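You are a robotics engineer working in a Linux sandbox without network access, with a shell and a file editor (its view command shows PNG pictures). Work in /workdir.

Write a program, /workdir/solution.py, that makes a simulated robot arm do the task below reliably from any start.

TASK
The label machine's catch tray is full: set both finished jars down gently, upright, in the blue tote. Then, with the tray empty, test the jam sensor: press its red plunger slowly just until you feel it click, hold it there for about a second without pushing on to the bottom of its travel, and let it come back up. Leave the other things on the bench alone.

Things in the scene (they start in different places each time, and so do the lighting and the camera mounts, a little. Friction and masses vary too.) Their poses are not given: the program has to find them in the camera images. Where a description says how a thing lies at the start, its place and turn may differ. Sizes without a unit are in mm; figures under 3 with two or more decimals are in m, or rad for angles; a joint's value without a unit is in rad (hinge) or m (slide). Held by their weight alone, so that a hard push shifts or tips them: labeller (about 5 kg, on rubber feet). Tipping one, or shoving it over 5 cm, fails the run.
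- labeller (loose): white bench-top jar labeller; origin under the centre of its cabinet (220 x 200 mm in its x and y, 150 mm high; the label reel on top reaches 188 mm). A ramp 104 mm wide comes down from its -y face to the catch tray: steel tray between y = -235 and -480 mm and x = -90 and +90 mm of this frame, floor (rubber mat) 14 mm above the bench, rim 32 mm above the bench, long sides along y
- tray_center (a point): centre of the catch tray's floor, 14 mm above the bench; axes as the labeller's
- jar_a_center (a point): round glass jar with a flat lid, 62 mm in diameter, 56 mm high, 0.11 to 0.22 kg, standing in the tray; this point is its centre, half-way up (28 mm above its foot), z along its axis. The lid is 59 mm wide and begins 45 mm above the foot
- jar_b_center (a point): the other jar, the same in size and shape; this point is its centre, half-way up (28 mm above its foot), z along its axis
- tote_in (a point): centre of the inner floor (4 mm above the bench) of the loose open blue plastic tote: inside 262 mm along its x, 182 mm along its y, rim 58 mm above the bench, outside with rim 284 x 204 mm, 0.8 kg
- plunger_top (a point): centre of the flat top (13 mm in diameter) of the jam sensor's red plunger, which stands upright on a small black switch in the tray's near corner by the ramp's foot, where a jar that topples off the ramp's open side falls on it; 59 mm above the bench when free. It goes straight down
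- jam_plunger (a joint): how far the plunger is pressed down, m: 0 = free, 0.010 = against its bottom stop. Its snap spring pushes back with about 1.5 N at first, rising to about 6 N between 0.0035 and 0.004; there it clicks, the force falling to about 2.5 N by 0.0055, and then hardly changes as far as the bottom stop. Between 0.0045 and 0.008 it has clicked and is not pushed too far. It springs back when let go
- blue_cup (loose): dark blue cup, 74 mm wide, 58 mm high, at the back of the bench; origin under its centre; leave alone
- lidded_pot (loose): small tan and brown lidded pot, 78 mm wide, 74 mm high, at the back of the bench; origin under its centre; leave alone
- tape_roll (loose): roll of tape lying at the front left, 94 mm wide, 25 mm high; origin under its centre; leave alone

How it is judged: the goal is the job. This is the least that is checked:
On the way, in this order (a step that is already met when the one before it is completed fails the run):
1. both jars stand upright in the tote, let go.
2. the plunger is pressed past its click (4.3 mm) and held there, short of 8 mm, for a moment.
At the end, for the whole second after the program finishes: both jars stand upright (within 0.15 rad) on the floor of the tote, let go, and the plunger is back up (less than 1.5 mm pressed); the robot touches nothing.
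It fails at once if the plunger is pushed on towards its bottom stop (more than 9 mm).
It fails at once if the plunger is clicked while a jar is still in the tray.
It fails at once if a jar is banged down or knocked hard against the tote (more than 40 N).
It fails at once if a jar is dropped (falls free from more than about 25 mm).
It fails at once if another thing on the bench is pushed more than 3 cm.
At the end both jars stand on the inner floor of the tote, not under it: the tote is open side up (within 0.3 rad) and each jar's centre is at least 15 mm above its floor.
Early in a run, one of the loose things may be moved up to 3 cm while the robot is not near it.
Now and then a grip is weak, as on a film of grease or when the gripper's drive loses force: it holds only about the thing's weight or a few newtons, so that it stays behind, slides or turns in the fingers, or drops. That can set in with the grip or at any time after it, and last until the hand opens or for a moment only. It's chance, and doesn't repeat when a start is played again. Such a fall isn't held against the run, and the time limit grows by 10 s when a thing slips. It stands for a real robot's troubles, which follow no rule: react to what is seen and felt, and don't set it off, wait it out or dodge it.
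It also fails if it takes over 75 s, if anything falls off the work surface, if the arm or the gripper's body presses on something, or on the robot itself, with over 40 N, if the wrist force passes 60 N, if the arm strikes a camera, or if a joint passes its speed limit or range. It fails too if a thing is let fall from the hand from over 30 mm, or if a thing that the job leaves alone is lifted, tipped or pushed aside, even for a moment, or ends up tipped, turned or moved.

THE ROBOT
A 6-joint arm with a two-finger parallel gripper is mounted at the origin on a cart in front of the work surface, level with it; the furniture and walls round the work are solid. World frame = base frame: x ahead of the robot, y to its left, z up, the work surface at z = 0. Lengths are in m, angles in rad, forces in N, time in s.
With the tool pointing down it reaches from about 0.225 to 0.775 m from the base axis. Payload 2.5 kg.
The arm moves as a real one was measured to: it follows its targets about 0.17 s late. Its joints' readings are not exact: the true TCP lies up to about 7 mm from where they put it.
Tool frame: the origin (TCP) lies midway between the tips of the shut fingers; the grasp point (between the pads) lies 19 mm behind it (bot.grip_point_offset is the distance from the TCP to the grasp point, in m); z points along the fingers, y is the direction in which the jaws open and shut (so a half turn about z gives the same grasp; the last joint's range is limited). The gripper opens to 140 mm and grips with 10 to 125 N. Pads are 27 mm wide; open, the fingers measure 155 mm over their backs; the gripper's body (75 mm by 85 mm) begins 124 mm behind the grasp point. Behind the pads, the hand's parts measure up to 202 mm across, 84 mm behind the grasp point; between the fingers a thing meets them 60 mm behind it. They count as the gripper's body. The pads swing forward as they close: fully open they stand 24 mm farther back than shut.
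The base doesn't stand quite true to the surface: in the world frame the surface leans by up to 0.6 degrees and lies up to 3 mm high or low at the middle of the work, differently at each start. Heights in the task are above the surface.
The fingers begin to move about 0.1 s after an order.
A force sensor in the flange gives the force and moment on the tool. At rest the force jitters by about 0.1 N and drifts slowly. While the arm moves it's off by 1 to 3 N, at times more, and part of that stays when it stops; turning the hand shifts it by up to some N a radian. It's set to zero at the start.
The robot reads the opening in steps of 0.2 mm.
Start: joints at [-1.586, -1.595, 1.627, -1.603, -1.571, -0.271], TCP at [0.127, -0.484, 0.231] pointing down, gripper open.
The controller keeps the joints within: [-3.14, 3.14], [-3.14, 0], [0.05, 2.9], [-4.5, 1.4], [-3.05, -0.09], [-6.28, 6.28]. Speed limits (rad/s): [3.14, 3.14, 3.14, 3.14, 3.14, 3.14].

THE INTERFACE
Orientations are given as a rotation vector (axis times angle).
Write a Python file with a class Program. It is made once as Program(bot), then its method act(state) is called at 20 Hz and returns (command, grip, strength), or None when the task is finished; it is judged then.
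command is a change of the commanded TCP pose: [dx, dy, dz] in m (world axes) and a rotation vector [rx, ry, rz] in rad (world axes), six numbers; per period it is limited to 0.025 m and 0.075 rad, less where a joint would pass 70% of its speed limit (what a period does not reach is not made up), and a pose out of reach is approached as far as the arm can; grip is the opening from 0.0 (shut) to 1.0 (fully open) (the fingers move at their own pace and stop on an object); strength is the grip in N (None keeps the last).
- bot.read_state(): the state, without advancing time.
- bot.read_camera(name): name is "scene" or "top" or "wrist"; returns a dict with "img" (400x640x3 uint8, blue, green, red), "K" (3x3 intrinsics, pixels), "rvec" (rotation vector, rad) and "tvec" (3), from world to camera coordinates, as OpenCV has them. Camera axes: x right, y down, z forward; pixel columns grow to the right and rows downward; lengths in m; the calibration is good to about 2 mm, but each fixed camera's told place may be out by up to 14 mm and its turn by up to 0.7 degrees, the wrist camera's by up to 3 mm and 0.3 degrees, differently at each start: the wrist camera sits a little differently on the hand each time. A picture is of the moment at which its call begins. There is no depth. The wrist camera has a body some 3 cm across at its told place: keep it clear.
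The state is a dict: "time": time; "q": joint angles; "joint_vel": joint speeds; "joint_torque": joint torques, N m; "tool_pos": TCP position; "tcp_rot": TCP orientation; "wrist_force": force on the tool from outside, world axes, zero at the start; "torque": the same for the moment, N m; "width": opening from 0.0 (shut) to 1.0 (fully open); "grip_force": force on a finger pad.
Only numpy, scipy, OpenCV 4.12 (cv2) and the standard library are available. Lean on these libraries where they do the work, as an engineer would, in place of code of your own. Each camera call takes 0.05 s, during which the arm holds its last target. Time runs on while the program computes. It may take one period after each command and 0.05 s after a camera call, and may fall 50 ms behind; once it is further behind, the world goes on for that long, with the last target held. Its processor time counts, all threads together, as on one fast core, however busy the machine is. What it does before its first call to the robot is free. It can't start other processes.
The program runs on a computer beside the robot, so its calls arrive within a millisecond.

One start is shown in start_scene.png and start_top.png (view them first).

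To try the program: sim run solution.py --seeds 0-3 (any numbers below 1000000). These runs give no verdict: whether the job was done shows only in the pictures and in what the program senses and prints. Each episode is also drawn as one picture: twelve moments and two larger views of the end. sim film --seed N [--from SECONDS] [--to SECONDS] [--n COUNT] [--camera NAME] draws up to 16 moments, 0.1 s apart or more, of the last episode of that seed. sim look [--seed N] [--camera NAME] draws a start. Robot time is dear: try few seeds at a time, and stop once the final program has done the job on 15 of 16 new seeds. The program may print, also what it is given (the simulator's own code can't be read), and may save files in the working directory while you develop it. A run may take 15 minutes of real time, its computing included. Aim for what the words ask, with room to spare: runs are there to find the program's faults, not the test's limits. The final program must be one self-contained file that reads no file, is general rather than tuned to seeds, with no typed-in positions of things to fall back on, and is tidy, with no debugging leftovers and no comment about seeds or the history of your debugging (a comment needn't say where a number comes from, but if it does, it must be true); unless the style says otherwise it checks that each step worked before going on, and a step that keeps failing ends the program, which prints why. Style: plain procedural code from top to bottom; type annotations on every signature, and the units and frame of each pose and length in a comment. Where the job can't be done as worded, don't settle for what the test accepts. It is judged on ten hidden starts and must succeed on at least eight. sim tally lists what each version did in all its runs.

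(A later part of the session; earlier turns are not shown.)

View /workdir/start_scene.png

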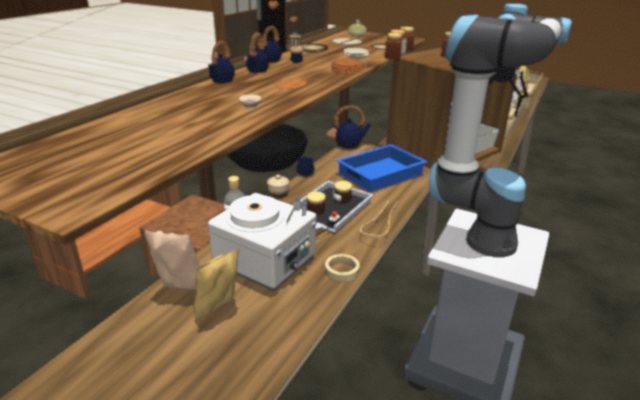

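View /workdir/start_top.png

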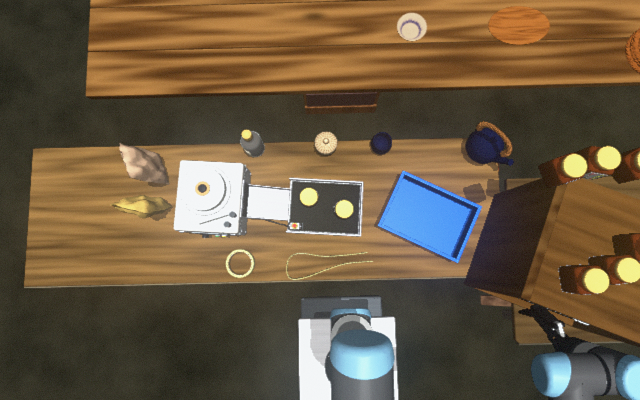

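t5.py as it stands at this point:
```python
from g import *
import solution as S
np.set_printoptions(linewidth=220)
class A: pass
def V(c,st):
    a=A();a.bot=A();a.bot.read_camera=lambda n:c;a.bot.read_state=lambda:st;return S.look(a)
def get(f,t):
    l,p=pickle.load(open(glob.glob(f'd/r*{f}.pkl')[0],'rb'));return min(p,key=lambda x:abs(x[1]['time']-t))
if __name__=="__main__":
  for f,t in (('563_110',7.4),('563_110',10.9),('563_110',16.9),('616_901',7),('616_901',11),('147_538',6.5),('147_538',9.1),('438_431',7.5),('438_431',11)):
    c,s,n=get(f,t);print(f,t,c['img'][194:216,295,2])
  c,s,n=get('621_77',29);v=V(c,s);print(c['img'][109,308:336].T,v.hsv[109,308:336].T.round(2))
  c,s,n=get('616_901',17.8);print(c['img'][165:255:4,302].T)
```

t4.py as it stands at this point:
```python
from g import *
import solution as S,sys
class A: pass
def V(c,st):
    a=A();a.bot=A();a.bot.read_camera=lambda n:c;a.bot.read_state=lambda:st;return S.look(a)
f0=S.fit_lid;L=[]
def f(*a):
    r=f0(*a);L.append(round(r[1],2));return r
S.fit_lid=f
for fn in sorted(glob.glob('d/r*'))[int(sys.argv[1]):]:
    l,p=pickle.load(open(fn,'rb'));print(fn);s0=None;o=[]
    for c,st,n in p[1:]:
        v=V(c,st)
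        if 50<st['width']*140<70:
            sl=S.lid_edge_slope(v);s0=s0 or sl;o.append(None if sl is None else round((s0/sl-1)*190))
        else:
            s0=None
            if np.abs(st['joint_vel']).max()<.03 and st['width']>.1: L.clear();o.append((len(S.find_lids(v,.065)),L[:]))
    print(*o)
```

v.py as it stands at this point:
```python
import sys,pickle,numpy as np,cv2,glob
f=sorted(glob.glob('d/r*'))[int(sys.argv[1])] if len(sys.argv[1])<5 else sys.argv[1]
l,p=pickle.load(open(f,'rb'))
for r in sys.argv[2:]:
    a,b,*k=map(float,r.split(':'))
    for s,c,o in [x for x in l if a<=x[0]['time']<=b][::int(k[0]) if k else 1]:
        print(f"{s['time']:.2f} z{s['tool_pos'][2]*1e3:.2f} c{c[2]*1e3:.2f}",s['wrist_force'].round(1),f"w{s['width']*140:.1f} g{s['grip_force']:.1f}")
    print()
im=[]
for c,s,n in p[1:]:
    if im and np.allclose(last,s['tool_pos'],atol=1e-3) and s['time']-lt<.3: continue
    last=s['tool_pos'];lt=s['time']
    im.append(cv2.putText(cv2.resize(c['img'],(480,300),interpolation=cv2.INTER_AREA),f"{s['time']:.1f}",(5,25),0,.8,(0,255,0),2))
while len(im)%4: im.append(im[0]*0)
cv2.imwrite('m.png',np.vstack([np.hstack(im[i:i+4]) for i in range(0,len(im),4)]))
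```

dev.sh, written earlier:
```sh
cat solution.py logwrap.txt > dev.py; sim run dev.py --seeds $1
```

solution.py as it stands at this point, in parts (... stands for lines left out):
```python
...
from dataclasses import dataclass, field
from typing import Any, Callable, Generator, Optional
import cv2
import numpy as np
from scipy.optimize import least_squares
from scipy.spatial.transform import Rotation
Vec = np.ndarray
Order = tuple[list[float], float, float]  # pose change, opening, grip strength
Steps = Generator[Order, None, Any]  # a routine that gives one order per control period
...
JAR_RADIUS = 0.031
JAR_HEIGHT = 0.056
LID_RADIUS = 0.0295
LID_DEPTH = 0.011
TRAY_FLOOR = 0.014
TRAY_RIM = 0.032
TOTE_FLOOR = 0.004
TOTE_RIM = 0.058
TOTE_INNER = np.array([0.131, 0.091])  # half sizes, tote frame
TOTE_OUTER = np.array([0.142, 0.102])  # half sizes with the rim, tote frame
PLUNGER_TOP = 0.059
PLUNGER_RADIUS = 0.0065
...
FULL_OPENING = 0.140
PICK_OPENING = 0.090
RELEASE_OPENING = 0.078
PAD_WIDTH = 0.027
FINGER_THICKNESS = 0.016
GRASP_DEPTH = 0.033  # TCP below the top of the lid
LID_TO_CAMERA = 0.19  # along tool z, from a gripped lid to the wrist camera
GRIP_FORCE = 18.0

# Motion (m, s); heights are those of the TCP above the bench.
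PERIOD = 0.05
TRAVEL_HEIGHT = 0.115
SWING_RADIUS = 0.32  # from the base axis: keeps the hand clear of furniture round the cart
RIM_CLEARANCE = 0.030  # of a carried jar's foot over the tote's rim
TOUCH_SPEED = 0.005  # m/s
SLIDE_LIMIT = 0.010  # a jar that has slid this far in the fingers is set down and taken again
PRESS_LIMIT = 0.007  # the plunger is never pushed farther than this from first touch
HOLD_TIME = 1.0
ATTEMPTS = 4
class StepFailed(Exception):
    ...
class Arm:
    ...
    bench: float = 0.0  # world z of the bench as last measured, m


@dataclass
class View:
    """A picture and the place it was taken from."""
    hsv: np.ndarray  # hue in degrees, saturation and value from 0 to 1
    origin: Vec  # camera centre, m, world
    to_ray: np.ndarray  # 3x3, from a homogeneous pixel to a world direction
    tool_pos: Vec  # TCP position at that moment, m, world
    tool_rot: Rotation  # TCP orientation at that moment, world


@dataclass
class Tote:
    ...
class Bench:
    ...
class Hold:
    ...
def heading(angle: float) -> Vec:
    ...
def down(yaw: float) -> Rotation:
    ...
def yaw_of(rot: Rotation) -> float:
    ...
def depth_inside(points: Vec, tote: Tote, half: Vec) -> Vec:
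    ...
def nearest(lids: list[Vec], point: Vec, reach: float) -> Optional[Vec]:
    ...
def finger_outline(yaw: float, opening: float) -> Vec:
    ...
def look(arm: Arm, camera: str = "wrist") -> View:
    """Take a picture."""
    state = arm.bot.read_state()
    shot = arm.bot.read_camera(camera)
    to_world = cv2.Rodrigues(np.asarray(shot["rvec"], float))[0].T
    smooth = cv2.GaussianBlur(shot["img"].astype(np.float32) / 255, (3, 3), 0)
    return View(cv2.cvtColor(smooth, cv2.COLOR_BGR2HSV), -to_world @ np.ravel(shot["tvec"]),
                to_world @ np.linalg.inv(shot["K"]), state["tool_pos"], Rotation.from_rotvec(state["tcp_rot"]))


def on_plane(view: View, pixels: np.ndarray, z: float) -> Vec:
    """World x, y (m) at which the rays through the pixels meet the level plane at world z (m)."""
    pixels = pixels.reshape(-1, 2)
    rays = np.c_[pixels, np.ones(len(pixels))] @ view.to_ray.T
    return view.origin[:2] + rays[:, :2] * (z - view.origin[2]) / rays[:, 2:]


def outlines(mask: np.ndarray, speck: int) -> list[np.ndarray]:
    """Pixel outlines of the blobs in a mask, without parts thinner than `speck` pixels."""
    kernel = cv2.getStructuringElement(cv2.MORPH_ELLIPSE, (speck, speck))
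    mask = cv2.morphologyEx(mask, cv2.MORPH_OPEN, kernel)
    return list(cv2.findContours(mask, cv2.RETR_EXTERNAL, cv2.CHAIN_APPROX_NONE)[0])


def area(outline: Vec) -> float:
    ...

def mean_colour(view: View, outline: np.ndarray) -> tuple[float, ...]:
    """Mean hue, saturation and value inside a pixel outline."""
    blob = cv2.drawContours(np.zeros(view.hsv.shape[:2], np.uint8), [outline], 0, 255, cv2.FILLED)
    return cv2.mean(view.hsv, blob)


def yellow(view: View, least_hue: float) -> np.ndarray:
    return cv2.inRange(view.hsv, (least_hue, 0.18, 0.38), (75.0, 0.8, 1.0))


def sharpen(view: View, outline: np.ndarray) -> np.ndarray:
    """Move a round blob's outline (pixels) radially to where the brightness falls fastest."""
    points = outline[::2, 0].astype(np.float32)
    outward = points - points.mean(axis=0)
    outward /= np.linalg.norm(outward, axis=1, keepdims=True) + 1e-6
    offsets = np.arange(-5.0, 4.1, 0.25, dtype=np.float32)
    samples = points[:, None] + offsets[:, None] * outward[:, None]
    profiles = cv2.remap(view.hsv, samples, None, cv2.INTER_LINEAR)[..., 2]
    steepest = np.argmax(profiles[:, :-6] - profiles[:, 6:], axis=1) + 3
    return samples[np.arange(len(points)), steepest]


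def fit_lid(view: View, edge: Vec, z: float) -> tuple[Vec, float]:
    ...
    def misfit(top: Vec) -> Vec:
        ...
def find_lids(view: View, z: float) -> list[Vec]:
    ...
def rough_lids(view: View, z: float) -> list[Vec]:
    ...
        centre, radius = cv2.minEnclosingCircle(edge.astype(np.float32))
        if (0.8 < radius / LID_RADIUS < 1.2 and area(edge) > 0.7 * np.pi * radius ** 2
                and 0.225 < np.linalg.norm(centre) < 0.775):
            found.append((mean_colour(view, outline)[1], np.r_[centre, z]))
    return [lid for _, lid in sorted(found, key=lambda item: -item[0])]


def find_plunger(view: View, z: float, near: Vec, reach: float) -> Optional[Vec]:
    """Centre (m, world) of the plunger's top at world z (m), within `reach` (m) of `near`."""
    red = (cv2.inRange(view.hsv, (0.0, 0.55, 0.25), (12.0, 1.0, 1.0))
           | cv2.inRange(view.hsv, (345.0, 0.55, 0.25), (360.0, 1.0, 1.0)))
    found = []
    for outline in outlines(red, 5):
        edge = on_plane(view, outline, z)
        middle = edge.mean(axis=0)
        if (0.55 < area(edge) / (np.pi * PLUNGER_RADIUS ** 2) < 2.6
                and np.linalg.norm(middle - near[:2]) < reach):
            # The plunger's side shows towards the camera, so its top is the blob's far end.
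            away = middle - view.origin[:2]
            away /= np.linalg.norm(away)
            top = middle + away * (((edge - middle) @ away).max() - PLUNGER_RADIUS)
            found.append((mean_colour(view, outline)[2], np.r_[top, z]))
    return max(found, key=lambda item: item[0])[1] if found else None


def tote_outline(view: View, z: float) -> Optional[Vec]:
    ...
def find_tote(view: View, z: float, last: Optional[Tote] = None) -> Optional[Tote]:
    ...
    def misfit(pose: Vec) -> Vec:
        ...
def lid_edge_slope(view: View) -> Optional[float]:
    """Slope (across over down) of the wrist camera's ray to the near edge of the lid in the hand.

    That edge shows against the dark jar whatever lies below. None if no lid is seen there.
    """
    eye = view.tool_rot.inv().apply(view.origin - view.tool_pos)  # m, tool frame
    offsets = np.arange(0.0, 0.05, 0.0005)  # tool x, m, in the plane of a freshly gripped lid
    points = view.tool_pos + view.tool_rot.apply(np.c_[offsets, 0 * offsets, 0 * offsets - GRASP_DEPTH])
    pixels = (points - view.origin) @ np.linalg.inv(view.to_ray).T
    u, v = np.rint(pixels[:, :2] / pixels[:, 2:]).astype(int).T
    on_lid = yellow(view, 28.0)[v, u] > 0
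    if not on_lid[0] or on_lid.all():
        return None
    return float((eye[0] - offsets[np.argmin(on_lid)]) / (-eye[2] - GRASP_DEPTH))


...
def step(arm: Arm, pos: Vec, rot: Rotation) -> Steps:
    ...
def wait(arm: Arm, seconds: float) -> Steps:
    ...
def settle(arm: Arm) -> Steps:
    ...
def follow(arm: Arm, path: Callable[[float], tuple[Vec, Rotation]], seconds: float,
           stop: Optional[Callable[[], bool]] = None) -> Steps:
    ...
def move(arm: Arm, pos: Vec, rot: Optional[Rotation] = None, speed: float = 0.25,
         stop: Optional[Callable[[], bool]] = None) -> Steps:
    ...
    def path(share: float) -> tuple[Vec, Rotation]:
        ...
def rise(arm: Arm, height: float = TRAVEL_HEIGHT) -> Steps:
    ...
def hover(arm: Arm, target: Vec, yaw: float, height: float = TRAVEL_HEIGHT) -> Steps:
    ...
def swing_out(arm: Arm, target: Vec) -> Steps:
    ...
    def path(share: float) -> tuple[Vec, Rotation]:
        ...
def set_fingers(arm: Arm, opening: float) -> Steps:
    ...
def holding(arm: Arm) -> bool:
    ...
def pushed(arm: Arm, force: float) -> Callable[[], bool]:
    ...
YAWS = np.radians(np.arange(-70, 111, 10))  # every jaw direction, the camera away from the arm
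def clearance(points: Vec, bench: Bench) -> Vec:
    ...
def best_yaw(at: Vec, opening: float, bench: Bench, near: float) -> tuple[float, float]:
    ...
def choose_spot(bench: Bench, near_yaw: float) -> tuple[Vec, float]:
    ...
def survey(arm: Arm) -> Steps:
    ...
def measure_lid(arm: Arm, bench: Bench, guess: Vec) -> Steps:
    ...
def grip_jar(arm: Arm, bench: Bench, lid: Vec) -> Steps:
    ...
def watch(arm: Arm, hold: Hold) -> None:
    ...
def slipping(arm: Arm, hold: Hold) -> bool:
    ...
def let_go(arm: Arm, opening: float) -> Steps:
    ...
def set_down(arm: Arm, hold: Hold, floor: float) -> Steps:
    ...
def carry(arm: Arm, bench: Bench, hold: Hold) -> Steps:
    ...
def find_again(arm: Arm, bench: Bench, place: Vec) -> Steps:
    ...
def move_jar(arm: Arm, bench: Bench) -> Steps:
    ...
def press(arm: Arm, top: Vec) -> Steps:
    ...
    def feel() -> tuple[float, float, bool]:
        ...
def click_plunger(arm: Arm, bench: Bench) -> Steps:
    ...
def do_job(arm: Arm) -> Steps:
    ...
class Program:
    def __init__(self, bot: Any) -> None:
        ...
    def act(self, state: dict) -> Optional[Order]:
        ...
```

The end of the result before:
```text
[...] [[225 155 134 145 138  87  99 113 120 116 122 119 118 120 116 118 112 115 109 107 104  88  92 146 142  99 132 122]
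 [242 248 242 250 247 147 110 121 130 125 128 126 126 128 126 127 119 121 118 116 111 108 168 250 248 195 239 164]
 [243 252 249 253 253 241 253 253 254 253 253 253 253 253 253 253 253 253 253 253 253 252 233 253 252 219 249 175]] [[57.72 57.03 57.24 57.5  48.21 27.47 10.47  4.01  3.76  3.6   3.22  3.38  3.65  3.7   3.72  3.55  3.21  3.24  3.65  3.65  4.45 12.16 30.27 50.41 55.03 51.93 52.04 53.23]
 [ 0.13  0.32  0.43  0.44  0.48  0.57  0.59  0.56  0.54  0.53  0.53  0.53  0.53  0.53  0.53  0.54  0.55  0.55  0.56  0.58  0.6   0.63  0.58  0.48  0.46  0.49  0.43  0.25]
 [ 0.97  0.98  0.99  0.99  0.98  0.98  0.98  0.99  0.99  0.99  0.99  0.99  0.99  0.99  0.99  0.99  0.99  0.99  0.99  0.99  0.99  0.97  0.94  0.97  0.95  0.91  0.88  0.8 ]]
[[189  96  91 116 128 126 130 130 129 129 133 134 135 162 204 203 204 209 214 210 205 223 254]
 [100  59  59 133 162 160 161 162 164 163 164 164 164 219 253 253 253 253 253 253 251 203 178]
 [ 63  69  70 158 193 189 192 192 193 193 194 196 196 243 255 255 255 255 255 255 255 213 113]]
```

```bash
cd /workdir; cat > ed.py <<'E'
s=open('solution.py').read()
def cut(a,b,new):
    global s
    i=s.index(a);j=s.index(b,i);s=s[:i]+new+s[j:]
def rep(a,b):
    global s
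    assert a in s,a
    s=s.replace(a,b)
def save(): open('solution.py','w').write(s)
E
python3 - <<'E'
from ed import *
rep('''    origin: Vec  # camera''','''    red: np.ndarray  # red channel from 0 to 1: lids are bright in it; jars, tray and tote dark
    origin: Vec  # camera''')
cut('    return View(','def on_plane','''    return View(cv2.cvtColor(smooth, cv2.COLOR_BGR2HSV), cv2.extractChannel(smooth, 2),
                -to_world @ np.ravel(shot["tvec"]), to_world @ np.linalg.inv(shot["K"]),
                state["tool_pos"], Rotation.from_rotvec(state["tcp_rot"]))


''')
rep('cv2.remap(view.hsv, samples, None, cv2.INTER_LINEAR)[..., 2]','cv2.remap(view.red, samples, None, cv2.INTER_LINEAR)')
cut('    fits = []','            if 0.7 <','''    # Shadow and glare change a lid's colour a lot: try several masks and keep the best fits.
    masks = [yellow(view, 42.0), yellow(view, 36.0), cv2.inRange(view.red, 0.5, 1.0), cv2.inRange(view.red, 0.66, 1.0)]
    fits = []
    for mask in masks:
        for outline in outlines(mask, 7):
''')
rep('(0.0, 0.55, 0.25), (12.0','(0.0, 0.3, 0.25), (14.0');rep('(345.0, 0.55','(345.0, 0.3')
cut('    u, v = np.rint','# ------','''    pixels = (pixels[None, :, :2] / pixels[None, :, 2:]).astype(np.float32)
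    profile = cv2.remap(view.red, pixels, None, cv2.INTER_LINEAR)[0]
    fall = profile[:-4] - profile[4:]
    edges = np.flatnonzero((fall > 0.1) & (profile[4:] < 0.5))  # a shadow on the lid is less dark
    if profile[0] < 0.4 or len(edges) == 0:
        return None
    edge = offsets[edges[0] + np.argmax(fall[edges[0]:edges[0] + 6]) + 2]
    return float((eye[0] - edge) / (-eye[2] - GRASP_DEPTH))


''')
rep('cv2.RETR_EXTERNAL','cv2.RETR_LIST')
save()
E
cat > t4.py <<'E'
from t5 import *
import sys,time
f0=S.fit_lid;L=[]
def f(*a):
    r=f0(*a);L.append(r);return r
S.fit_lid=f
for fn in sorted(glob.glob('d/r*'))[int(sys.argv[1]):]:
    l,p=pickle.load(open(fn,'rb'));print(fn);s0=None;o=[];last=-9;tm=0
    for c,st,n in p[1:]:
        v=V(c,st)
        if 50<st['width']*140<70:
            sl=S.lid_edge_slope(v);s0=s0 or sl;r=None if sl is None else round((s0/sl-1)*190)
            if r!=o[-1]:o.append(r)
        else:
            s0=None
            if np.abs(st['joint_vel']).max()<.03 and st['time']>last+.3:
                last=st['time'];L.clear();t=time.process_time();r=S.find_lids(v,.065);tm=max(tm,time.process_time()-t)
                pl=S.find_plunger(v,.059,np.array([.5,.1]),.2)
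                o.append('['+' '.join(f"{x[2]*1e3:.0f}/{[b for a,b in L if a is x][0]:.2f}" for x in r)+('' if pl is None else f' P{pl[0]*1e3:.0f},{pl[1]*1e3:.0f}')+']')
    print(*o,round(tm,2))
E
python3 t4.py 0
```

```text
d/r1799224147_538.pkl
[74/1.00 73/0.96 P482,31] [75/1.00 P483,33] 0 2 0 [63/1.00] [75/1.00 P482,29] 0 [64/1.00] [ P485,30] [] 0.03
d/r1799224307_623.pkl
[74/1.00 73/1.00 P450,128] [75/1.00] 0 4 [65/1.00] [69/1.00 P450,127] 0 2 [67/1.00 64/0.99] [ P451,126] 0.04
d/r1799224348_175.pkl
[72/1.00 75/0.99 P487,129] [73/0.99 69/0.87 P486,131] 0 [63/1.00] [75/1.00 60/0.85 P484,127] 0 [63/1.00 67/1.00] [ P488,128] 0.05
d/r1799224396_883.pkl
[68/1.00 70/0.86 P503,112] [71/0.99 66/0.89 P502,113] 0 [58/1.00] [70/1.00 P502,111] 0 [58/0.99] [ P503,112] 0.04
d/r1799224438_431.pkl
[76/0.99 72/0.99 P453,188] [75/1.00 69/0.87 P451,189] 0 [62/1.00] [75/1.00 P454,188] 0 2 0 [61/1.00 59/1.00] [ P454,187] 0.05
d/r1799224563_101.pkl
[67/1.00 67/0.97 P490,142] [68/1.00 64/0.84 P490,142] 0 2 0 2 [54/1.00] [68/1.00 P488,143] 0 -2 0 -2 [53/1.00 56/1.00] [ P490,142] 0.05
d/r1799224563_110.pkl
[66/1.00 64/0.96 P452,162] [69/1.00 65/0.87 P451,164] 0 [53/0.97] [67/1.00 P452,162] 0 [55/1.00 53/0.98] [ P453,162] 0.04
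d/r1799224563_173.pkl
[67/0.99 67/0.94 P458,156] [70/1.00 59/0.91 P457,156] 0 -5 2 [59/1.00] [70/1.00 P458,156] 0 -2 0 [59/1.00 57/1.00] [ P459,157] 0.04
d/r1799224563_372.pkl
[67/1.00 66/1.00 P460,168] [71/1.00 P460,167] 0 -2 0 -2 0 -2 0 -2 0 [58/1.00] [71/1.00 P460,166] 0 -2 0 -2 0 -2 0 -2 0 -2 0 [58/1.00 57/0.98] [ P460,166] 0.04
d/r1799224616_901.pkl
[70/1.00 71/1.00 P455,148] [71/1.00 68/0.82 P454,151] 0 2 0 2 [60/0.97] [59/0.96] [59/0.99] 0.07
d/r1799224621_77.pkl
[73/1.00 71/0.95 P496,130] [75/1.00 64/0.89 P493,133] 0 -4 0 -2 0 -2 [62/1.00] [75/1.00 P494,133] 0 2 0 2 0 2 0 -2 0 2 [62/1.00 63/0.98] [ P496,129] [ P497,129] [ P497,129] [ P497,130] 0.05
```

```bash
cd /workdir; sh dev.sh 104-111 | cut -c1-170 | grep -v -e 'tote [0-9]' -e drawn -e '^    lid' -e '^    plunger'
```

```text
seed 104: ran (42.55 s)
  peaks (forces smoothed over 0.04 s; joint_speed as a share of its limit): {'wrist_N': 6.29, 'joint_speed': 0.48}
  printed:
    /workdir/d/r1799224759_547.pkl
    down 16.7 [ 0.59783942 -0.25491386  0.03265444] 0.0042380726085083 Hold(foot=np.float64(0.023), slope=0.2640904357900588, slid=0.007766384910119098, next_look=16.45)
    left [ 0.59659156 -0.25561588  0.05968519]
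    down 28.35 [ 0.49824572 -0.26746764  0.03529705] 0.0055216067094219275 Hold(foot=np.float64(0.023), slope=0.2536806899760521, slid=0.0020124232853302713, next_look=28
    left [ 0.49633501 -0.26723523  0.05766881]
    press 39.2 touch 0.001581872675029801 click 0.004922271174074261 hold 0.006071543770459063 5.940795741406881
    Done: both jars are in the tote and the jam sensor clicked.
seed 105: ran (40.0 s, 0.05 s of it while the program computed)
  peaks (forces smoothed over 0.04 s; joint_speed as a share of its limit): {'wrist_N': 6.32, 'joint_speed': 0.51}
  printed:
    /workdir/d/r1799224759_474.pkl
    down 14.0 [ 0.55715951 -0.21983331  0.03697174] 0.00495691440224416 Hold(foot=np.float64(0.023), slope=0.26678299867082084, slid=0.0018931813023083, next_look=13.6499
    left [ 0.55820274 -0.22258317  0.06198496]
    down 26.2 [ 0.46654865 -0.22438743  0.03208438] 0.00027980810581411907 Hold(foot=np.float64(0.023), slope=0.2641684839469151, slid=0.0019394533334366338, next_look=25
    left [ 0.46673153 -0.22705904  0.06156769]
    press 36.6 touch 0.0025487997900198595 click 0.004869609821997314 hold 0.006019121852177407 6.2848884922433905
    Done: both jars are in the tote and the jam sensor clicked.
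seed 106: ran (40.61 s, 0.06 s of it while the program computed)
  peaks (forces smoothed over 0.04 s; joint_speed as a share of its limit): {'wrist_N': 7.7, 'joint_speed': 0.4}
  printed:
    /workdir/d/r1799224760_390.pkl
    down 13.45 [ 0.5281752  -0.20634725  0.02796203] -0.0006918362941103467 Hold(foot=np.float64(0.023), slope=0.26152089574360765, slid=2.842690340305598e-06, next_look=
    left [ 0.52657751 -0.20587022  0.05811122]
    down 26.35 [ 0.44004869 -0.20097667  0.02825169] -0.0025863654015468255 Hold(foot=np.float64(0.023), slope=0.26151426262919014, slid=6.04351630785871e-06, next_look=2
    left [ 0.4385082 -0.2004588  0.0578337]
    press 37.2 touch 0.0005462357729533601 click 0.004953910685497831 hold 0.006086901448109833 6.300800534378922
    Done: both jars are in the tote and the jam sensor clicked.
seed 107: ran (39.9 s, 0.05 s of it while the program computed)
  peaks (forces smoothed over 0.04 s; joint_speed as a share of its limit): {'wrist_N': 6.65, 'joint_speed': 0.56}
  printed:
    /workdir/d/r1799224760_267.pkl
    down 13.7 [ 0.50427089 -0.26169484  0.02873732] 0.0010545900564778356 Hold(foot=np.float64(0.023), slope=0.26680913064588174, slid=9.915468542104345e-06, next_look=13
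    left [ 0.50281569 -0.26363202  0.05744006]
    down 26.05 [ 0.41879562 -0.25813968  0.02912425] 0.0008881274419354195 Hold(foot=np.float64(0.023), slope=0.26413764504893067, slid=0.001901671650543525, next_look=25
    left [ 0.41667848 -0.25854891  0.05750985]
    press 36.55 touch 0.0028097235615546848 click 0.004881672587397731 hold 0.0060456405607766245 5.787583474838665
    Done: both jars are in the tote and the jam sensor clicked.
seed 108: ran (42.85 s)
  peaks (forces smoothed over 0.04 s; joint_speed as a share of its limit): {'wrist_N': 6.9, 'joint_speed': 0.41}
  printed:
    /workdir/d/r1799224813_670.pkl
    down 14.7 [ 0.40889767 -0.2181161   0.02681282] -0.0028239782089270245 Hold(foot=np.float64(0.023), slope=0.26412488008302254, slid=0.0018891191350678693, next_look=1
    left [ 0.40877251 -0.21686923  0.05795799]
    down 29.15 [ 0.4946079  -0.21557187  0.028053  ] -0.0024005795318702127 Hold(foot=np.float64(0.023), slope=0.2589702383416156, slid=0.0037143940733611494, next_look=2
    left [ 0.493062   -0.21411196  0.05761274]
    press 39.55 touch 0.0035326518897564954 click 0.005030767878128083 hold 0.006152565608074451 5.628546420032644
    Done: both jars are in the tote and the jam sensor clicked.
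seed 109: ran (40.95 s)
  peaks (forces smoothed over 0.04 s; joint_speed as a share of its limit): {'wrist_N': 6.2, 'joint_speed': 0.51}
  printed:
    /workdir/d/r1799224816_501.pkl
    down 14.2 [ 0.56020019 -0.23657873  0.0359357 ] 0.0030683906405941843 Hold(foot=np.float64(0.023), slope=0.26673737085191984, slid=0.003847868684070339, next_look=13.
    left [ 0.56198705 -0.23854611  0.06519353]
    down 26.9 [ 0.46411304 -0.25078698  0.033137  ] 0.002174836328065961 Hold(foot=np.float64(0.023), slope=0.26414145725216603, slid=0.0018964774380769757, next_look=26.
    left [ 0.4637915  -0.25367563  0.06418227]
    press 37.55 touch 0.0025355076896484002 click 0.005287866121091174 hold 0.006447738997787195 5.6793288854858615
    Done: both jars are in the tote and the jam sensor clicked.
seed 110: ran (41.3 s)
  peaks (forces smoothed over 0.04 s; joint_speed as a share of its limit): {'wrist_N': 6.16, 'joint_speed': 0.5}
  printed:
    /workdir/d/r1799224817_822.pkl
    down 14.1 [ 0.50949325 -0.23575118  0.03028989] -0.000865080362377214 Hold(foot=np.float64(0.023), slope=0.2589101204361279, slid=5.205917932054827e-05, next_look=13.
    left [ 0.50838517 -0.2357162   0.06095165]
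    down 26.8 [ 0.42753271 -0.22638718  0.0302081 ] -0.0019544262613333096 Hold(foot=np.float64(0.023), slope=0.25890778678319226, slid=1.2049418099047138e-05, next_look=
    left [ 0.42681622 -0.22562326  0.06045322]
    press 37.95 touch -0.0006841033427167631 click 0.004973340129361674 hold 0.006109305221930754 6.048460065570068
    Done: both jars are in the tote and the jam sensor clicked.
seed 111: ran (2.3 s)
  peaks (forces smoothed over 0.04 s; joint_speed as a share of its limit): {'wrist_N': 0.02, 'joint_speed': 0.0}
  printed:
    /workdir/d/r1799224829_567.pkl
    Stopped: the top camera does not show the tote and two jars.
8 run
```

```bash
cd /workdir; python3 - <<'E'
from t5 import *
c,s,n=get('829_567',0);v=V(c,s);print(S.find_tote(v,.058),S.rough_lids(v,.07))
m=cv2.inRange(v.hsv,(195.,.42,.22),(228.,1.,1.));y=S.yellow(v,40.)
a=c['img'].copy();a[m>0]=(0,0,255);a[y>0]=(0,255,0)
cv2.imwrite('z.png',cv2.resize(np.hstack([c['img'][100:300,230:530],a[100:300,230:530]]),None,fx=3,fy=3))
E
python3 v.py $(ls d/r*759_474*) 13.2:14.3:2;  python3 v.py $(ls d/r*759_547*) 27.5:28.7:2; python3 - <<'E'
import pickle,glob,numpy as np
for f in sorted(glob.glob('/workdir/d/r*')):
    l,p=pickle.load(open(f,'rb'));o=[]
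    for a,b in zip(l,l[1:]):
        if a[2]==0==b[2] and 50<a[0]['width']*140<64 and a[0]['grip_force']>10 and (abs(a[0]['grip_force']-b[0]['grip_force'])>1 or abs(a[0]['width']-b[0]['width'])>.001): o.append((round(b[0]['time'],2),round(b[0]['tool_pos'][2]*1e3),round(b[0]['grip_force'],1),round(b[0]['width']*140,1)))
    print(f[-11:],*[tuple(map(float,x)) for x in o])
E
```

View /workdir/z.png

```text
Tote(centre=array([ 0.47163422, -0.2994408 ]), yaw=np.float64(3.078242056063642)) []
13.20 z38.53 c37.83 [-3.  -5.1 -1.9] w60.5 g19.9
13.35 z37.96 c37.33 [-2.8 -5.  -1.5] w60.5 g19.9
13.45 z37.59 c36.83 [-2.9 -5.5 -1.3] w60.5 g19.9
13.60 z37.07 c36.33 [-3.1 -4.4 -0.1] w60.5 g20.0
13.70 z36.88 c36.97 [-4.1 -3.8  4.4] w60.5 g20.3
13.80 z36.94 c36.97 [-3.8 -4.4  2.2] w60.5 g20.1
13.90 z36.99 c36.97 [-3.2 -4.7  1.5] w60.5 g20.1
14.00 z36.98 c36.97 [-3.1 -4.5  1. ] w60.5 g20.1
14.10 z36.99 c36.97 [-3.3 -4.7  0.9] w60.5 g20.0
14.20 z36.97 c36.97 [-2.9 -5.1  0.2] w77.6 g0.0
14.30 z36.98 c38.37 [-3.2 -5.3  0.3] w78.0 g0.0

27.55 z36.90 c36.27 [-1.2  1.6 -1.9] w60.2 g21.1
27.65 z36.54 c35.77 [-1.2  1.5 -1.9] w60.2 g21.1
27.80 z35.99 c35.27 [-1.1  1.4 -1.6] w60.2 g21.1
27.95 z35.40 c34.77 [-1.4  1.4 -1.6] w60.2 g21.2
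28.05 z35.24 c35.30 [-3.2  3.   3.7] w60.2 g21.5
28.15 z35.27 c35.30 [-2.6  2.1  2.1] w60.2 g21.4
28.25 z35.29 c35.30 [-2.   2.   1.2] w60.2 g21.3
28.35 z35.30 c35.30 [-2.   1.8  0.9] w60.2 g21.3
28.45 z35.31 c35.30 [-2.   2.1  1. ] w60.2 g21.3
28.55 z35.32 c35.30 [-1.   1.7  0.3] w77.6 g0.0
28.65 z35.31 c36.69 [-1.1  1.2  0.3] w78.0 g0.0

147_538.pkl
307_623.pkl (9.15, 108.0, 16.1, 60.7) (9.25, 108.0, 19.8, 60.4)
348_175.pkl
396_883.pkl
438_431.pkl
563_101.pkl
563_110.pkl
563_173.pkl
563_372.pkl
616_901.pkl
4621_77.pkl
759_474.pkl (9.6, 116.0, 19.9, 60.5)
759_547.pkl (10.85, 112.0, 20.5, 60.4) (24.2, 114.0, 17.4, 60.7) (24.25, 114.0, 21.1, 60.2)
760_267.pkl
760_390.pkl
813_670.pkl (20.6, 41.0, 19.0, 60.7)
816_501.pkl
817_822.pkl
829_567.pkl
```

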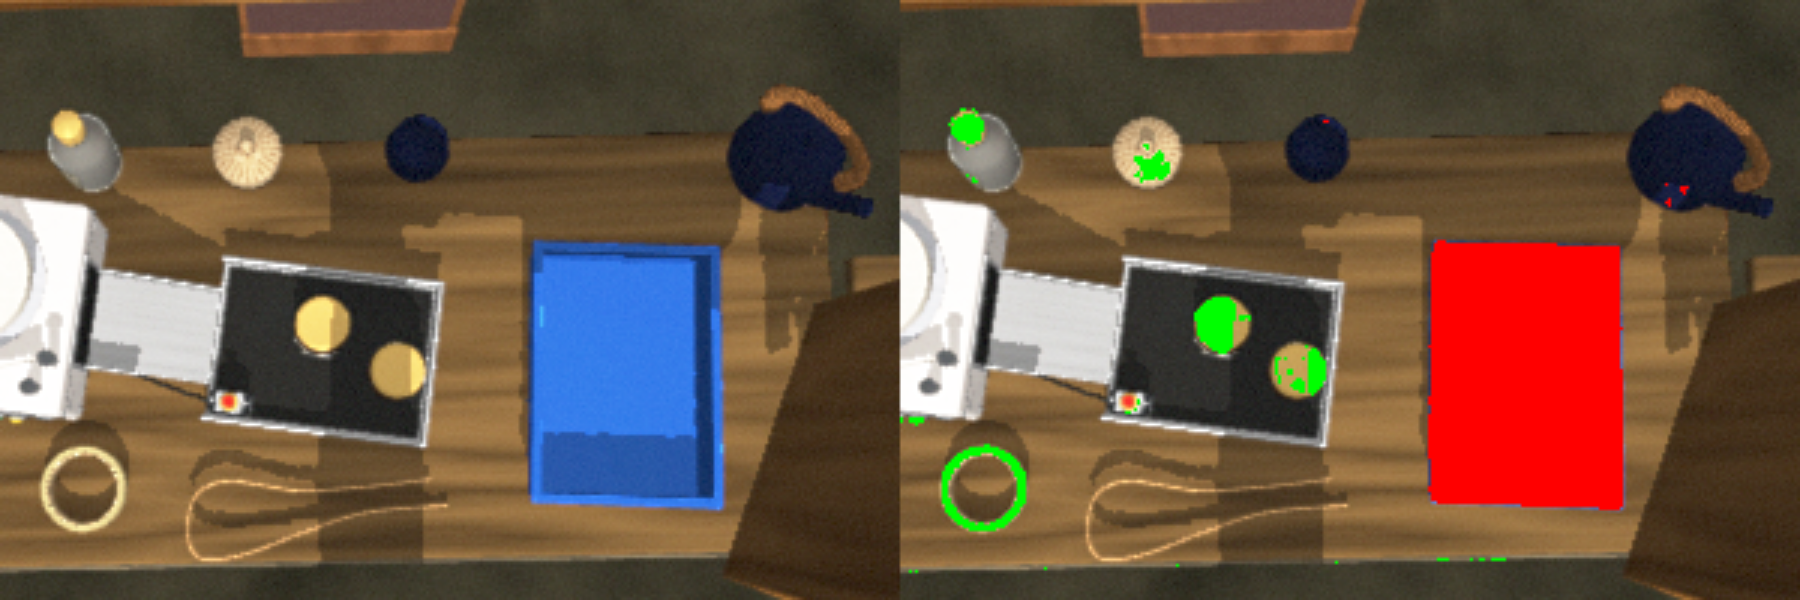

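```bash
cd /workdir; python3 - <<'E'
from ed import *
cut('def yellow(','def sharpen','''def lid_outlines(view: View) -> list[np.ndarray]:
    """Pixel outlines that may be lids, from several masks: shadow and glare change their colour."""
    masks = [cv2.inRange(view.hsv, (hue, 0.18, 0.38), (75.0, 0.8, 1.0)) for hue in (42.0, 36.0, 30.0)]
    masks += [cv2.inRange(view.red, level, 1.0) for level in (0.5, 0.66)]
    return [outline for mask in masks for outline in outlines(mask, 7)]


def best_first(scored: list[tuple[Vec, float]], least: float) -> list[Vec]:
    """Of scored lid centres (m, world), the best for each jar if it scores over `least`."""
    lids: list[Vec] = []
    for lid, score in sorted(scored, key=lambda item: -item[1]):
        if score > least and nearest(lids, lid, JAR_RADIUS) is None:
            lids.append(lid)
    return lids


''')
cut('    # Shadow and glare change a lid','def find_plunger','''    fits = [fit_lid(view, on_plane(view, sharpen(view, outline), z), z) for outline in lid_outlines(view)
            if 0.7 < area(on_plane(view, outline, z)) / (np.pi * LID_RADIUS ** 2) < 1.4]
    return best_first(fits, 0.75)


def rough_lids(view: View, z: float) -> list[Vec]:
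    """Centres (m, world) of lids at world z (m) seen from afar: coloured discs on the grey tray."""
    chroma = view.hsv[..., 1] * view.hsv[..., 2]
    found = []
    for outline in lid_outlines(view):
        edge = on_plane(view, outline, z)
        centre, radius = cv2.minEnclosingCircle(edge.astype(np.float32))
        if (0.8 < radius / LID_RADIUS < 1.2 and area(edge) > 0.7 * np.pi * radius ** 2
                and REACH[0] < np.linalg.norm(centre) < REACH[1]):
            middle = outline.mean(axis=0)
            rings = [(middle + scale * (outline - middle)).astype(np.float32) for scale in (0.6, 1.5)]
            inside, outside = (np.median(cv2.remap(chroma, ring, None, cv2.INTER_LINEAR)) for ring in rings)
            found.append((np.r_[centre, z], inside - outside))
    return best_first(found, 0.1)


''')
rep('TRAVEL_HEIGHT = ','REACH = (0.225, 0.775)  # from the base axis\nTRAVEL_HEIGHT = ')
save()
E
seq 200 330 | xargs -P1 -I{} sh -c 'mv $(sim look --seed {} --camera top | awk "{print \$2}") L/{}.png'; mv $(sim look --seed 111 --camera top | awk '{print $2}') L/111.png
cat > t6.py <<'E'
from t5 import *
d=pickle.load(open(glob.glob('d/s0*')[0],'rb'));b0=S.best_first;L=[]
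def b(sc,le):
    r=b0(sc,-1);L[:]=[round(float([s for l,s in sc if l is x][0]),2) for x in r];return b0(sc,le)
S.best_first=b;mn=[];th=[];P=[]
for f in glob.glob('L/*.png'):
    v=V({**d['top'],'img':cv2.imread(f)},d['st']);t=S.find_tote(v,.058);l=S.rough_lids(v,.07)
    if t is None or len(l)!=2 or np.linalg.norm(l[0]-l[1])>.17: print(f,t,np.round(l,2).tolist(),L)
    mn.append(L[1] if len(L)>1 else 0);th+=L[2:];P.append([*t.centre,*l[0][:2]])
print(len(mn),sorted(mn)[:8],sorted(th)[-5:],np.min(P,0),np.max(P,0))
E
python3 t6.py; python3 t4.py 0 | grep -v pkl | sed -E 's/ -?[02]( -?[02])+ / . /g'
```

```text
L/292.png Tote(centre=array([ 0.51008538, -0.32386353]), yaw=np.float64(2.814939295202052)) [[0.5, -0.08, 0.07], [0.54, 0.01, 0.07], [0.73, 0.13, 0.07]] [0.45, 0.44, 0.18]
L/24.png Tote(centre=array([ 0.45815028, -0.23161703]), yaw=np.float64(3.0346472616706244)) [[0.59, -0.04, 0.07], [0.58, 0.08, 0.07], [0.76, 0.11, 0.07]] [0.3, 0.29, 0.16, -0.07]
L/244.png Tote(centre=array([ 0.55958886, -0.29048485]), yaw=np.float64(1.2956070199138814)) [[0.53, -0.04, 0.07], [0.53, 0.08, 0.07], [0.75, 0.12, 0.07]] [0.39, 0.38, 0.15]
L/41.png Tote(centre=array([ 0.48518689, -0.22979761]), yaw=np.float64(1.9615307263421202)) [[0.47, 0.05, 0.07], [0.53, 0.15, 0.07], [0.72, 0.13, 0.07]] [0.4, 0.38, 0.11]
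L/267.png Tote(centre=array([ 0.47370099, -0.2518775 ]), yaw=np.float64(2.7981811017570384)) [[0.49, -0.0, 0.07], [0.5, 0.11, 0.07], [0.3, -0.36, 0.07]] [0.46, 0.39, 0.16]
L/270.png Tote(centre=array([ 0.51339643, -0.25570377]), yaw=np.float64(3.068622466519976)) [[0.58, 0.11, 0.07], [0.54, -0.03, 0.07], [0.72, 0.13, 0.07]] [0.44, 0.43, 0.11]
L/257.png Tote(centre=array([ 0.5208784 , -0.20142677]), yaw=np.float64(2.805817109307478)) [[0.52, 0.12, 0.07], [0.5, 0.04, 0.07], [0.32, 0.55, 0.07]] [0.44, 0.44, 0.15]
L/278.png Tote(centre=array([ 0.58621528, -0.2946115 ]), yaw=np.float64(0.22516954697480215)) [[0.57, 0.02, 0.07], [0.61, -0.07, 0.07], [0.74, 0.06, 0.07]] [0.46, 0.46, 0.1, 0.05]
L/223.png Tote(centre=array([ 0.46870553, -0.26291909]), yaw=np.float64(2.9808301174155347)) [[0.56, 0.05, 0.07], [0.52, -0.07, 0.07], [0.73, 0.07, 0.07]] [0.46, 0.46, 0.12]
L/248.png Tote(centre=array([ 0.51483182, -0.19634216]), yaw=np.float64(0.3818836053317743)) [[0.53, 0.07, 0.07], [0.52, 0.17, 0.07], [0.72, 0.13, 0.07]] [0.43, 0.42, 0.13]
L/209.png Tote(centre=array([ 0.55708817, -0.30748274]), yaw=np.float64(0.23269284601831108)) [[0.57, -0.04, 0.07], [0.55, 0.08, 0.07], [0.72, 0.07, 0.07]] [0.44, 0.42, 0.15]
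L/327.png Tote(centre=array([ 0.57289638, -0.23241004]), yaw=np.float64(3.0844125095716732)) [[0.59, 0.17, 0.07], [0.61, 0.07, 0.07], [0.73, 0.14, 0.07]] [0.44, 0.43, 0.16]
L/216.png Tote(centre=array([ 0.50452254, -0.28580129]), yaw=np.float64(2.8091112856988953)) [[0.62, 0.13, 0.07], [0.55, 0.02, 0.07], [0.75, 0.06, 0.07]] [0.45, 0.44, 0.15]
L/304.png Tote(centre=array([ 0.49833451, -0.2284091 ]), yaw=np.float64(3.001643646637431)) [[0.56, 0.02, 0.07], [0.58, 0.16, 0.07], [0.73, 0.15, 0.07]] [0.43, 0.42, 0.15]
L/236.png Tote(centre=array([ 0.57202983, -0.27235087]), yaw=np.float64(0.7745688011055774)) [[0.54, 0.09, 0.07], [0.53, -0.01, 0.07], [0.72, 0.11, 0.07]] [0.3, 0.3, 0.15, -0.07]
L/281.png Tote(centre=array([ 0.45319282, -0.25264882]), yaw=np.float64(0.06308147656752629)) [[0.5, -0.05, 0.07], [0.54, 0.06, 0.07], [0.72, 0.1, 0.07]] [0.47, 0.46, 0.13]
L/207.png Tote(centre=array([ 0.54483163, -0.25547096]), yaw=np.float64(3.129740675005212)) [[0.55, -0.04, 0.07], [0.57, 0.07, 0.07], [0.73, 0.09, 0.07]] [0.48, 0.46, 0.13]
L/249.png Tote(centre=array([ 0.53980192, -0.25642881]), yaw=np.float64(3.1057514620662143)) [[0.52, -0.05, 0.07], [0.54, 0.05, 0.07], [0.75, 0.12, 0.07]] [0.42, 0.41, 0.12]
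L/239.png Tote(centre=array([ 0.45237629, -0.23941862]), yaw=np.float64(0.14522728439318505)) [[0.55, 0.08, 0.07], [0.52, -0.02, 0.07], [0.73, 0.11, 0.07]] [0.33, 0.32, 0.13, -0.09]
L/222.png Tote(centre=array([ 0.47179247, -0.26908133]), yaw=np.float64(2.767084770880555)) [[0.51, -0.04, 0.07], [0.53, 0.07, 0.07], [0.74, 0.14, 0.07]] [0.42, 0.4, 0.14]
L/266.png Tote(centre=array([ 0.53401622, -0.26606   ]), yaw=np.float64(3.1178782779393948)) [[0.58, 0.03, 0.07], [0.54, -0.08, 0.07], [0.46, -0.12, 0.07]] [0.38, 0.35, 0.13]
L/234.png Tote(centre=array([ 0.52125636, -0.2435656 ]), yaw=np.float64(3.0289426787977667)) [[0.54, 0.06, 0.07], [0.57, -0.04, 0.07], [0.42, -0.39, 0.07]] [0.46, 0.45, 0.1]
L/306.png Tote(centre=array([ 0.45479897, -0.26602088]), yaw=np.float64(2.5443122850404016)) [[0.48, -0.0, 0.07], [0.52, 0.09, 0.07], [0.72, 0.15, 0.07]] [0.41, 0.41, 0.17]
L/246.png Tote(centre=array([ 0.50109635, -0.33213003]), yaw=np.float64(2.780102656452122)) [[0.46, -0.06, 0.07], [0.48, 0.04, 0.07], [0.73, 0.13, 0.07]] [0.42, 0.4, 0.13]
L/276.png Tote(centre=array([ 0.5484693 , -0.22059002]), yaw=np.float64(1.186738756992178)) [[0.61, 0.12, 0.07], [0.62, 0.03, 0.07], [0.75, 0.09, 0.07]] [0.45, 0.44, 0.15]
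L/21.png Tote(centre=array([ 0.56035983, -0.23694536]), yaw=np.float64(2.5232039872768492)) [[0.46, 0.08, 0.07], [0.5, 0.16, 0.07], [0.72, 0.11, 0.07]] [0.39, 0.39, 0.14]
L/282.png Tote(centre=array([ 0.55586714, -0.18845518]), yaw=np.float64(2.827940649488405)) [[0.49, 0.13, 0.07], [0.49, 0.03, 0.07], [0.72, 0.06, 0.07]] [0.46, 0.46, 0.13]
L/28.png Tote(centre=array([ 0.55364343, -0.25384997]), yaw=np.float64(2.1883241007347025)) [[0.57, 0.12, 0.07], [0.63, 0.04, 0.07], [0.75, 0.11, 0.07]] [0.33, 0.32, 0.14]
L/36.png Tote(centre=array([ 0.50290936, -0.24886699]), yaw=np.float64(0.020397571842173595)) [[0.57, -0.04, 0.07], [0.59, 0.09, 0.07], [0.73, 0.05, 0.07]] [0.39, 0.38, 0.17, -0.02]
L/277.png Tote(centre=array([ 0.49471293, -0.249511  ]), yaw=np.float64(2.618222061244985)) [[0.48, -0.01, 0.07], [0.5, 0.07, 0.07], [0.75, 0.13, 0.07]] [0.44, 0.43, 0.12]
180 [0.23, 0.23, 0.25, 0.28, 0.29, 0.29, 0.3, 0.3] [0.16, 0.16, 0.17, 0.17, 0.18] [ 0.43384595 -0.33417721  0.46357471 -0.11767694] [ 0.60405195 -0.18187484  0.63452208  0.16627122]
[74/1.00 73/0.97 P482,31] [75/1.00 P483,33] . [63/1.00] [75/1.00 P482,29] 0 [64/1.00] [ P485,30] [] 0.04
[74/1.00 73/1.00 P450,128] [75/1.00] 0 4 [64/1.00] [69/1.00 P450,127] . [66/1.00 64/0.99] [ P451,126] 0.06
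[72/1.00 75/0.99 P487,129] [73/0.99 69/0.87 P486,131] 0 [63/1.00] [75/1.00 60/0.86 P484,127] 0 [63/1.00 67/1.00] [ P488,128] 0.06
[68/1.00 70/0.87 P503,112] [71/0.99 66/0.89 P502,113] 0 [58/1.00] [70/1.00 P502,111] 0 [58/0.99] [ P503,112] 0.05
[76/0.99 72/0.99 P453,188] [75/1.00 69/0.87 P451,189] 0 [62/1.00] [75/1.00 P454,188] . [61/1.00 59/1.00] [ P454,187] 0.05
[67/1.00 67/0.97 P490,142] [68/1.00 64/0.84 P490,142] . [54/1.00] [68/1.00 P488,143] . [53/1.00 56/1.00] [ P490,142] 0.06
[66/1.00 64/0.96 P452,162] [69/1.00 65/0.87 P451,164] 0 [53/0.97] [67/1.00 P452,162] 0 [55/1.00 52/0.99] [ P453,162] 0.05
[67/0.99 67/0.94 P458,156] [70/1.00 59/0.91 P457,156] 0 -5 2 [59/1.00] [70/1.00 P458,156] . [59/1.00 57/1.00] [ P459,157] 0.06
[67/1.00 66/1.00 P460,168] [71/1.00 P460,167] . [58/1.00] [71/1.00 P460,166] . [58/1.00 57/0.98] [ P460,166] 0.06
[70/1.00 71/1.00 P455,148] [71/1.00 68/0.85 P454,151] . [60/0.97] [59/0.96] [59/0.99] 0.07
[73/1.00 71/0.95 P496,130] [75/1.00 64/0.89 P493,133] 0 -4 . [62/1.00] [75/1.00 P494,133] . [62/1.00 63/0.98] [ P496,129] [ P497,129] [ P497,129] [ P497,130] 0.05
[73/1.00 71/0.95 P496,130] [75/1.00 64/0.91 P492,133] 0 -4 . 4 2 [62/1.00] [75/1.00 P494,133] . [62/1.00 64/0.97] [ P496,130] 0.05
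[70/1.00 71/1.00 P455,148] [71/1.00 68/0.85 P454,151] . 8 [60/0.98] [73/0.99 P454,146] 0 4 2 4 2 4 2 4 2 [60/1.00 58/0.96] [ P455,148] 0.04
[66/1.00 70/0.98 P485,147] [71/1.00 59/0.97 P484,149] . -4 . [57/1.00] [71/1.00 P484,148] . [57/1.00 60/0.98] [ P486,147] 0.05
[72/0.99 70/0.96 P473,159] [72/1.00 70/0.97 P472,161] 0 [58/0.97] [74/1.00 P473,159] 0 [60/1.00 58/0.98] [ P473,159] 0.05
[67/1.00 69/0.99 P488,171] [73/1.00 P487,173] . [58/0.96] [73/1.00 P488,171] . -4 -2 -4 -2 -4 -2 -4 -2 -4 -2 -4 [58/0.98 52/0.90] [ P488,170] 0.04
[69/0.99 75/0.96 P475,110] [76/1.00 P474,112] . 4 [65/1.00] [74/1.00 P475,113] . 4 2 [64/0.99 68/0.96] [ P475,110] 0.07
[74/0.98 75/0.98 P481,154] [74/1.00 P479,154] 0 [61/1.00] [75/1.00 58/0.82 P480,153] 0 [62/0.98 60/0.97] [ P481,153] 0.07
[57/1.00 61/0.96 325/0.90] [55/0.96 64/0.96 327/0.87] 0.11
```

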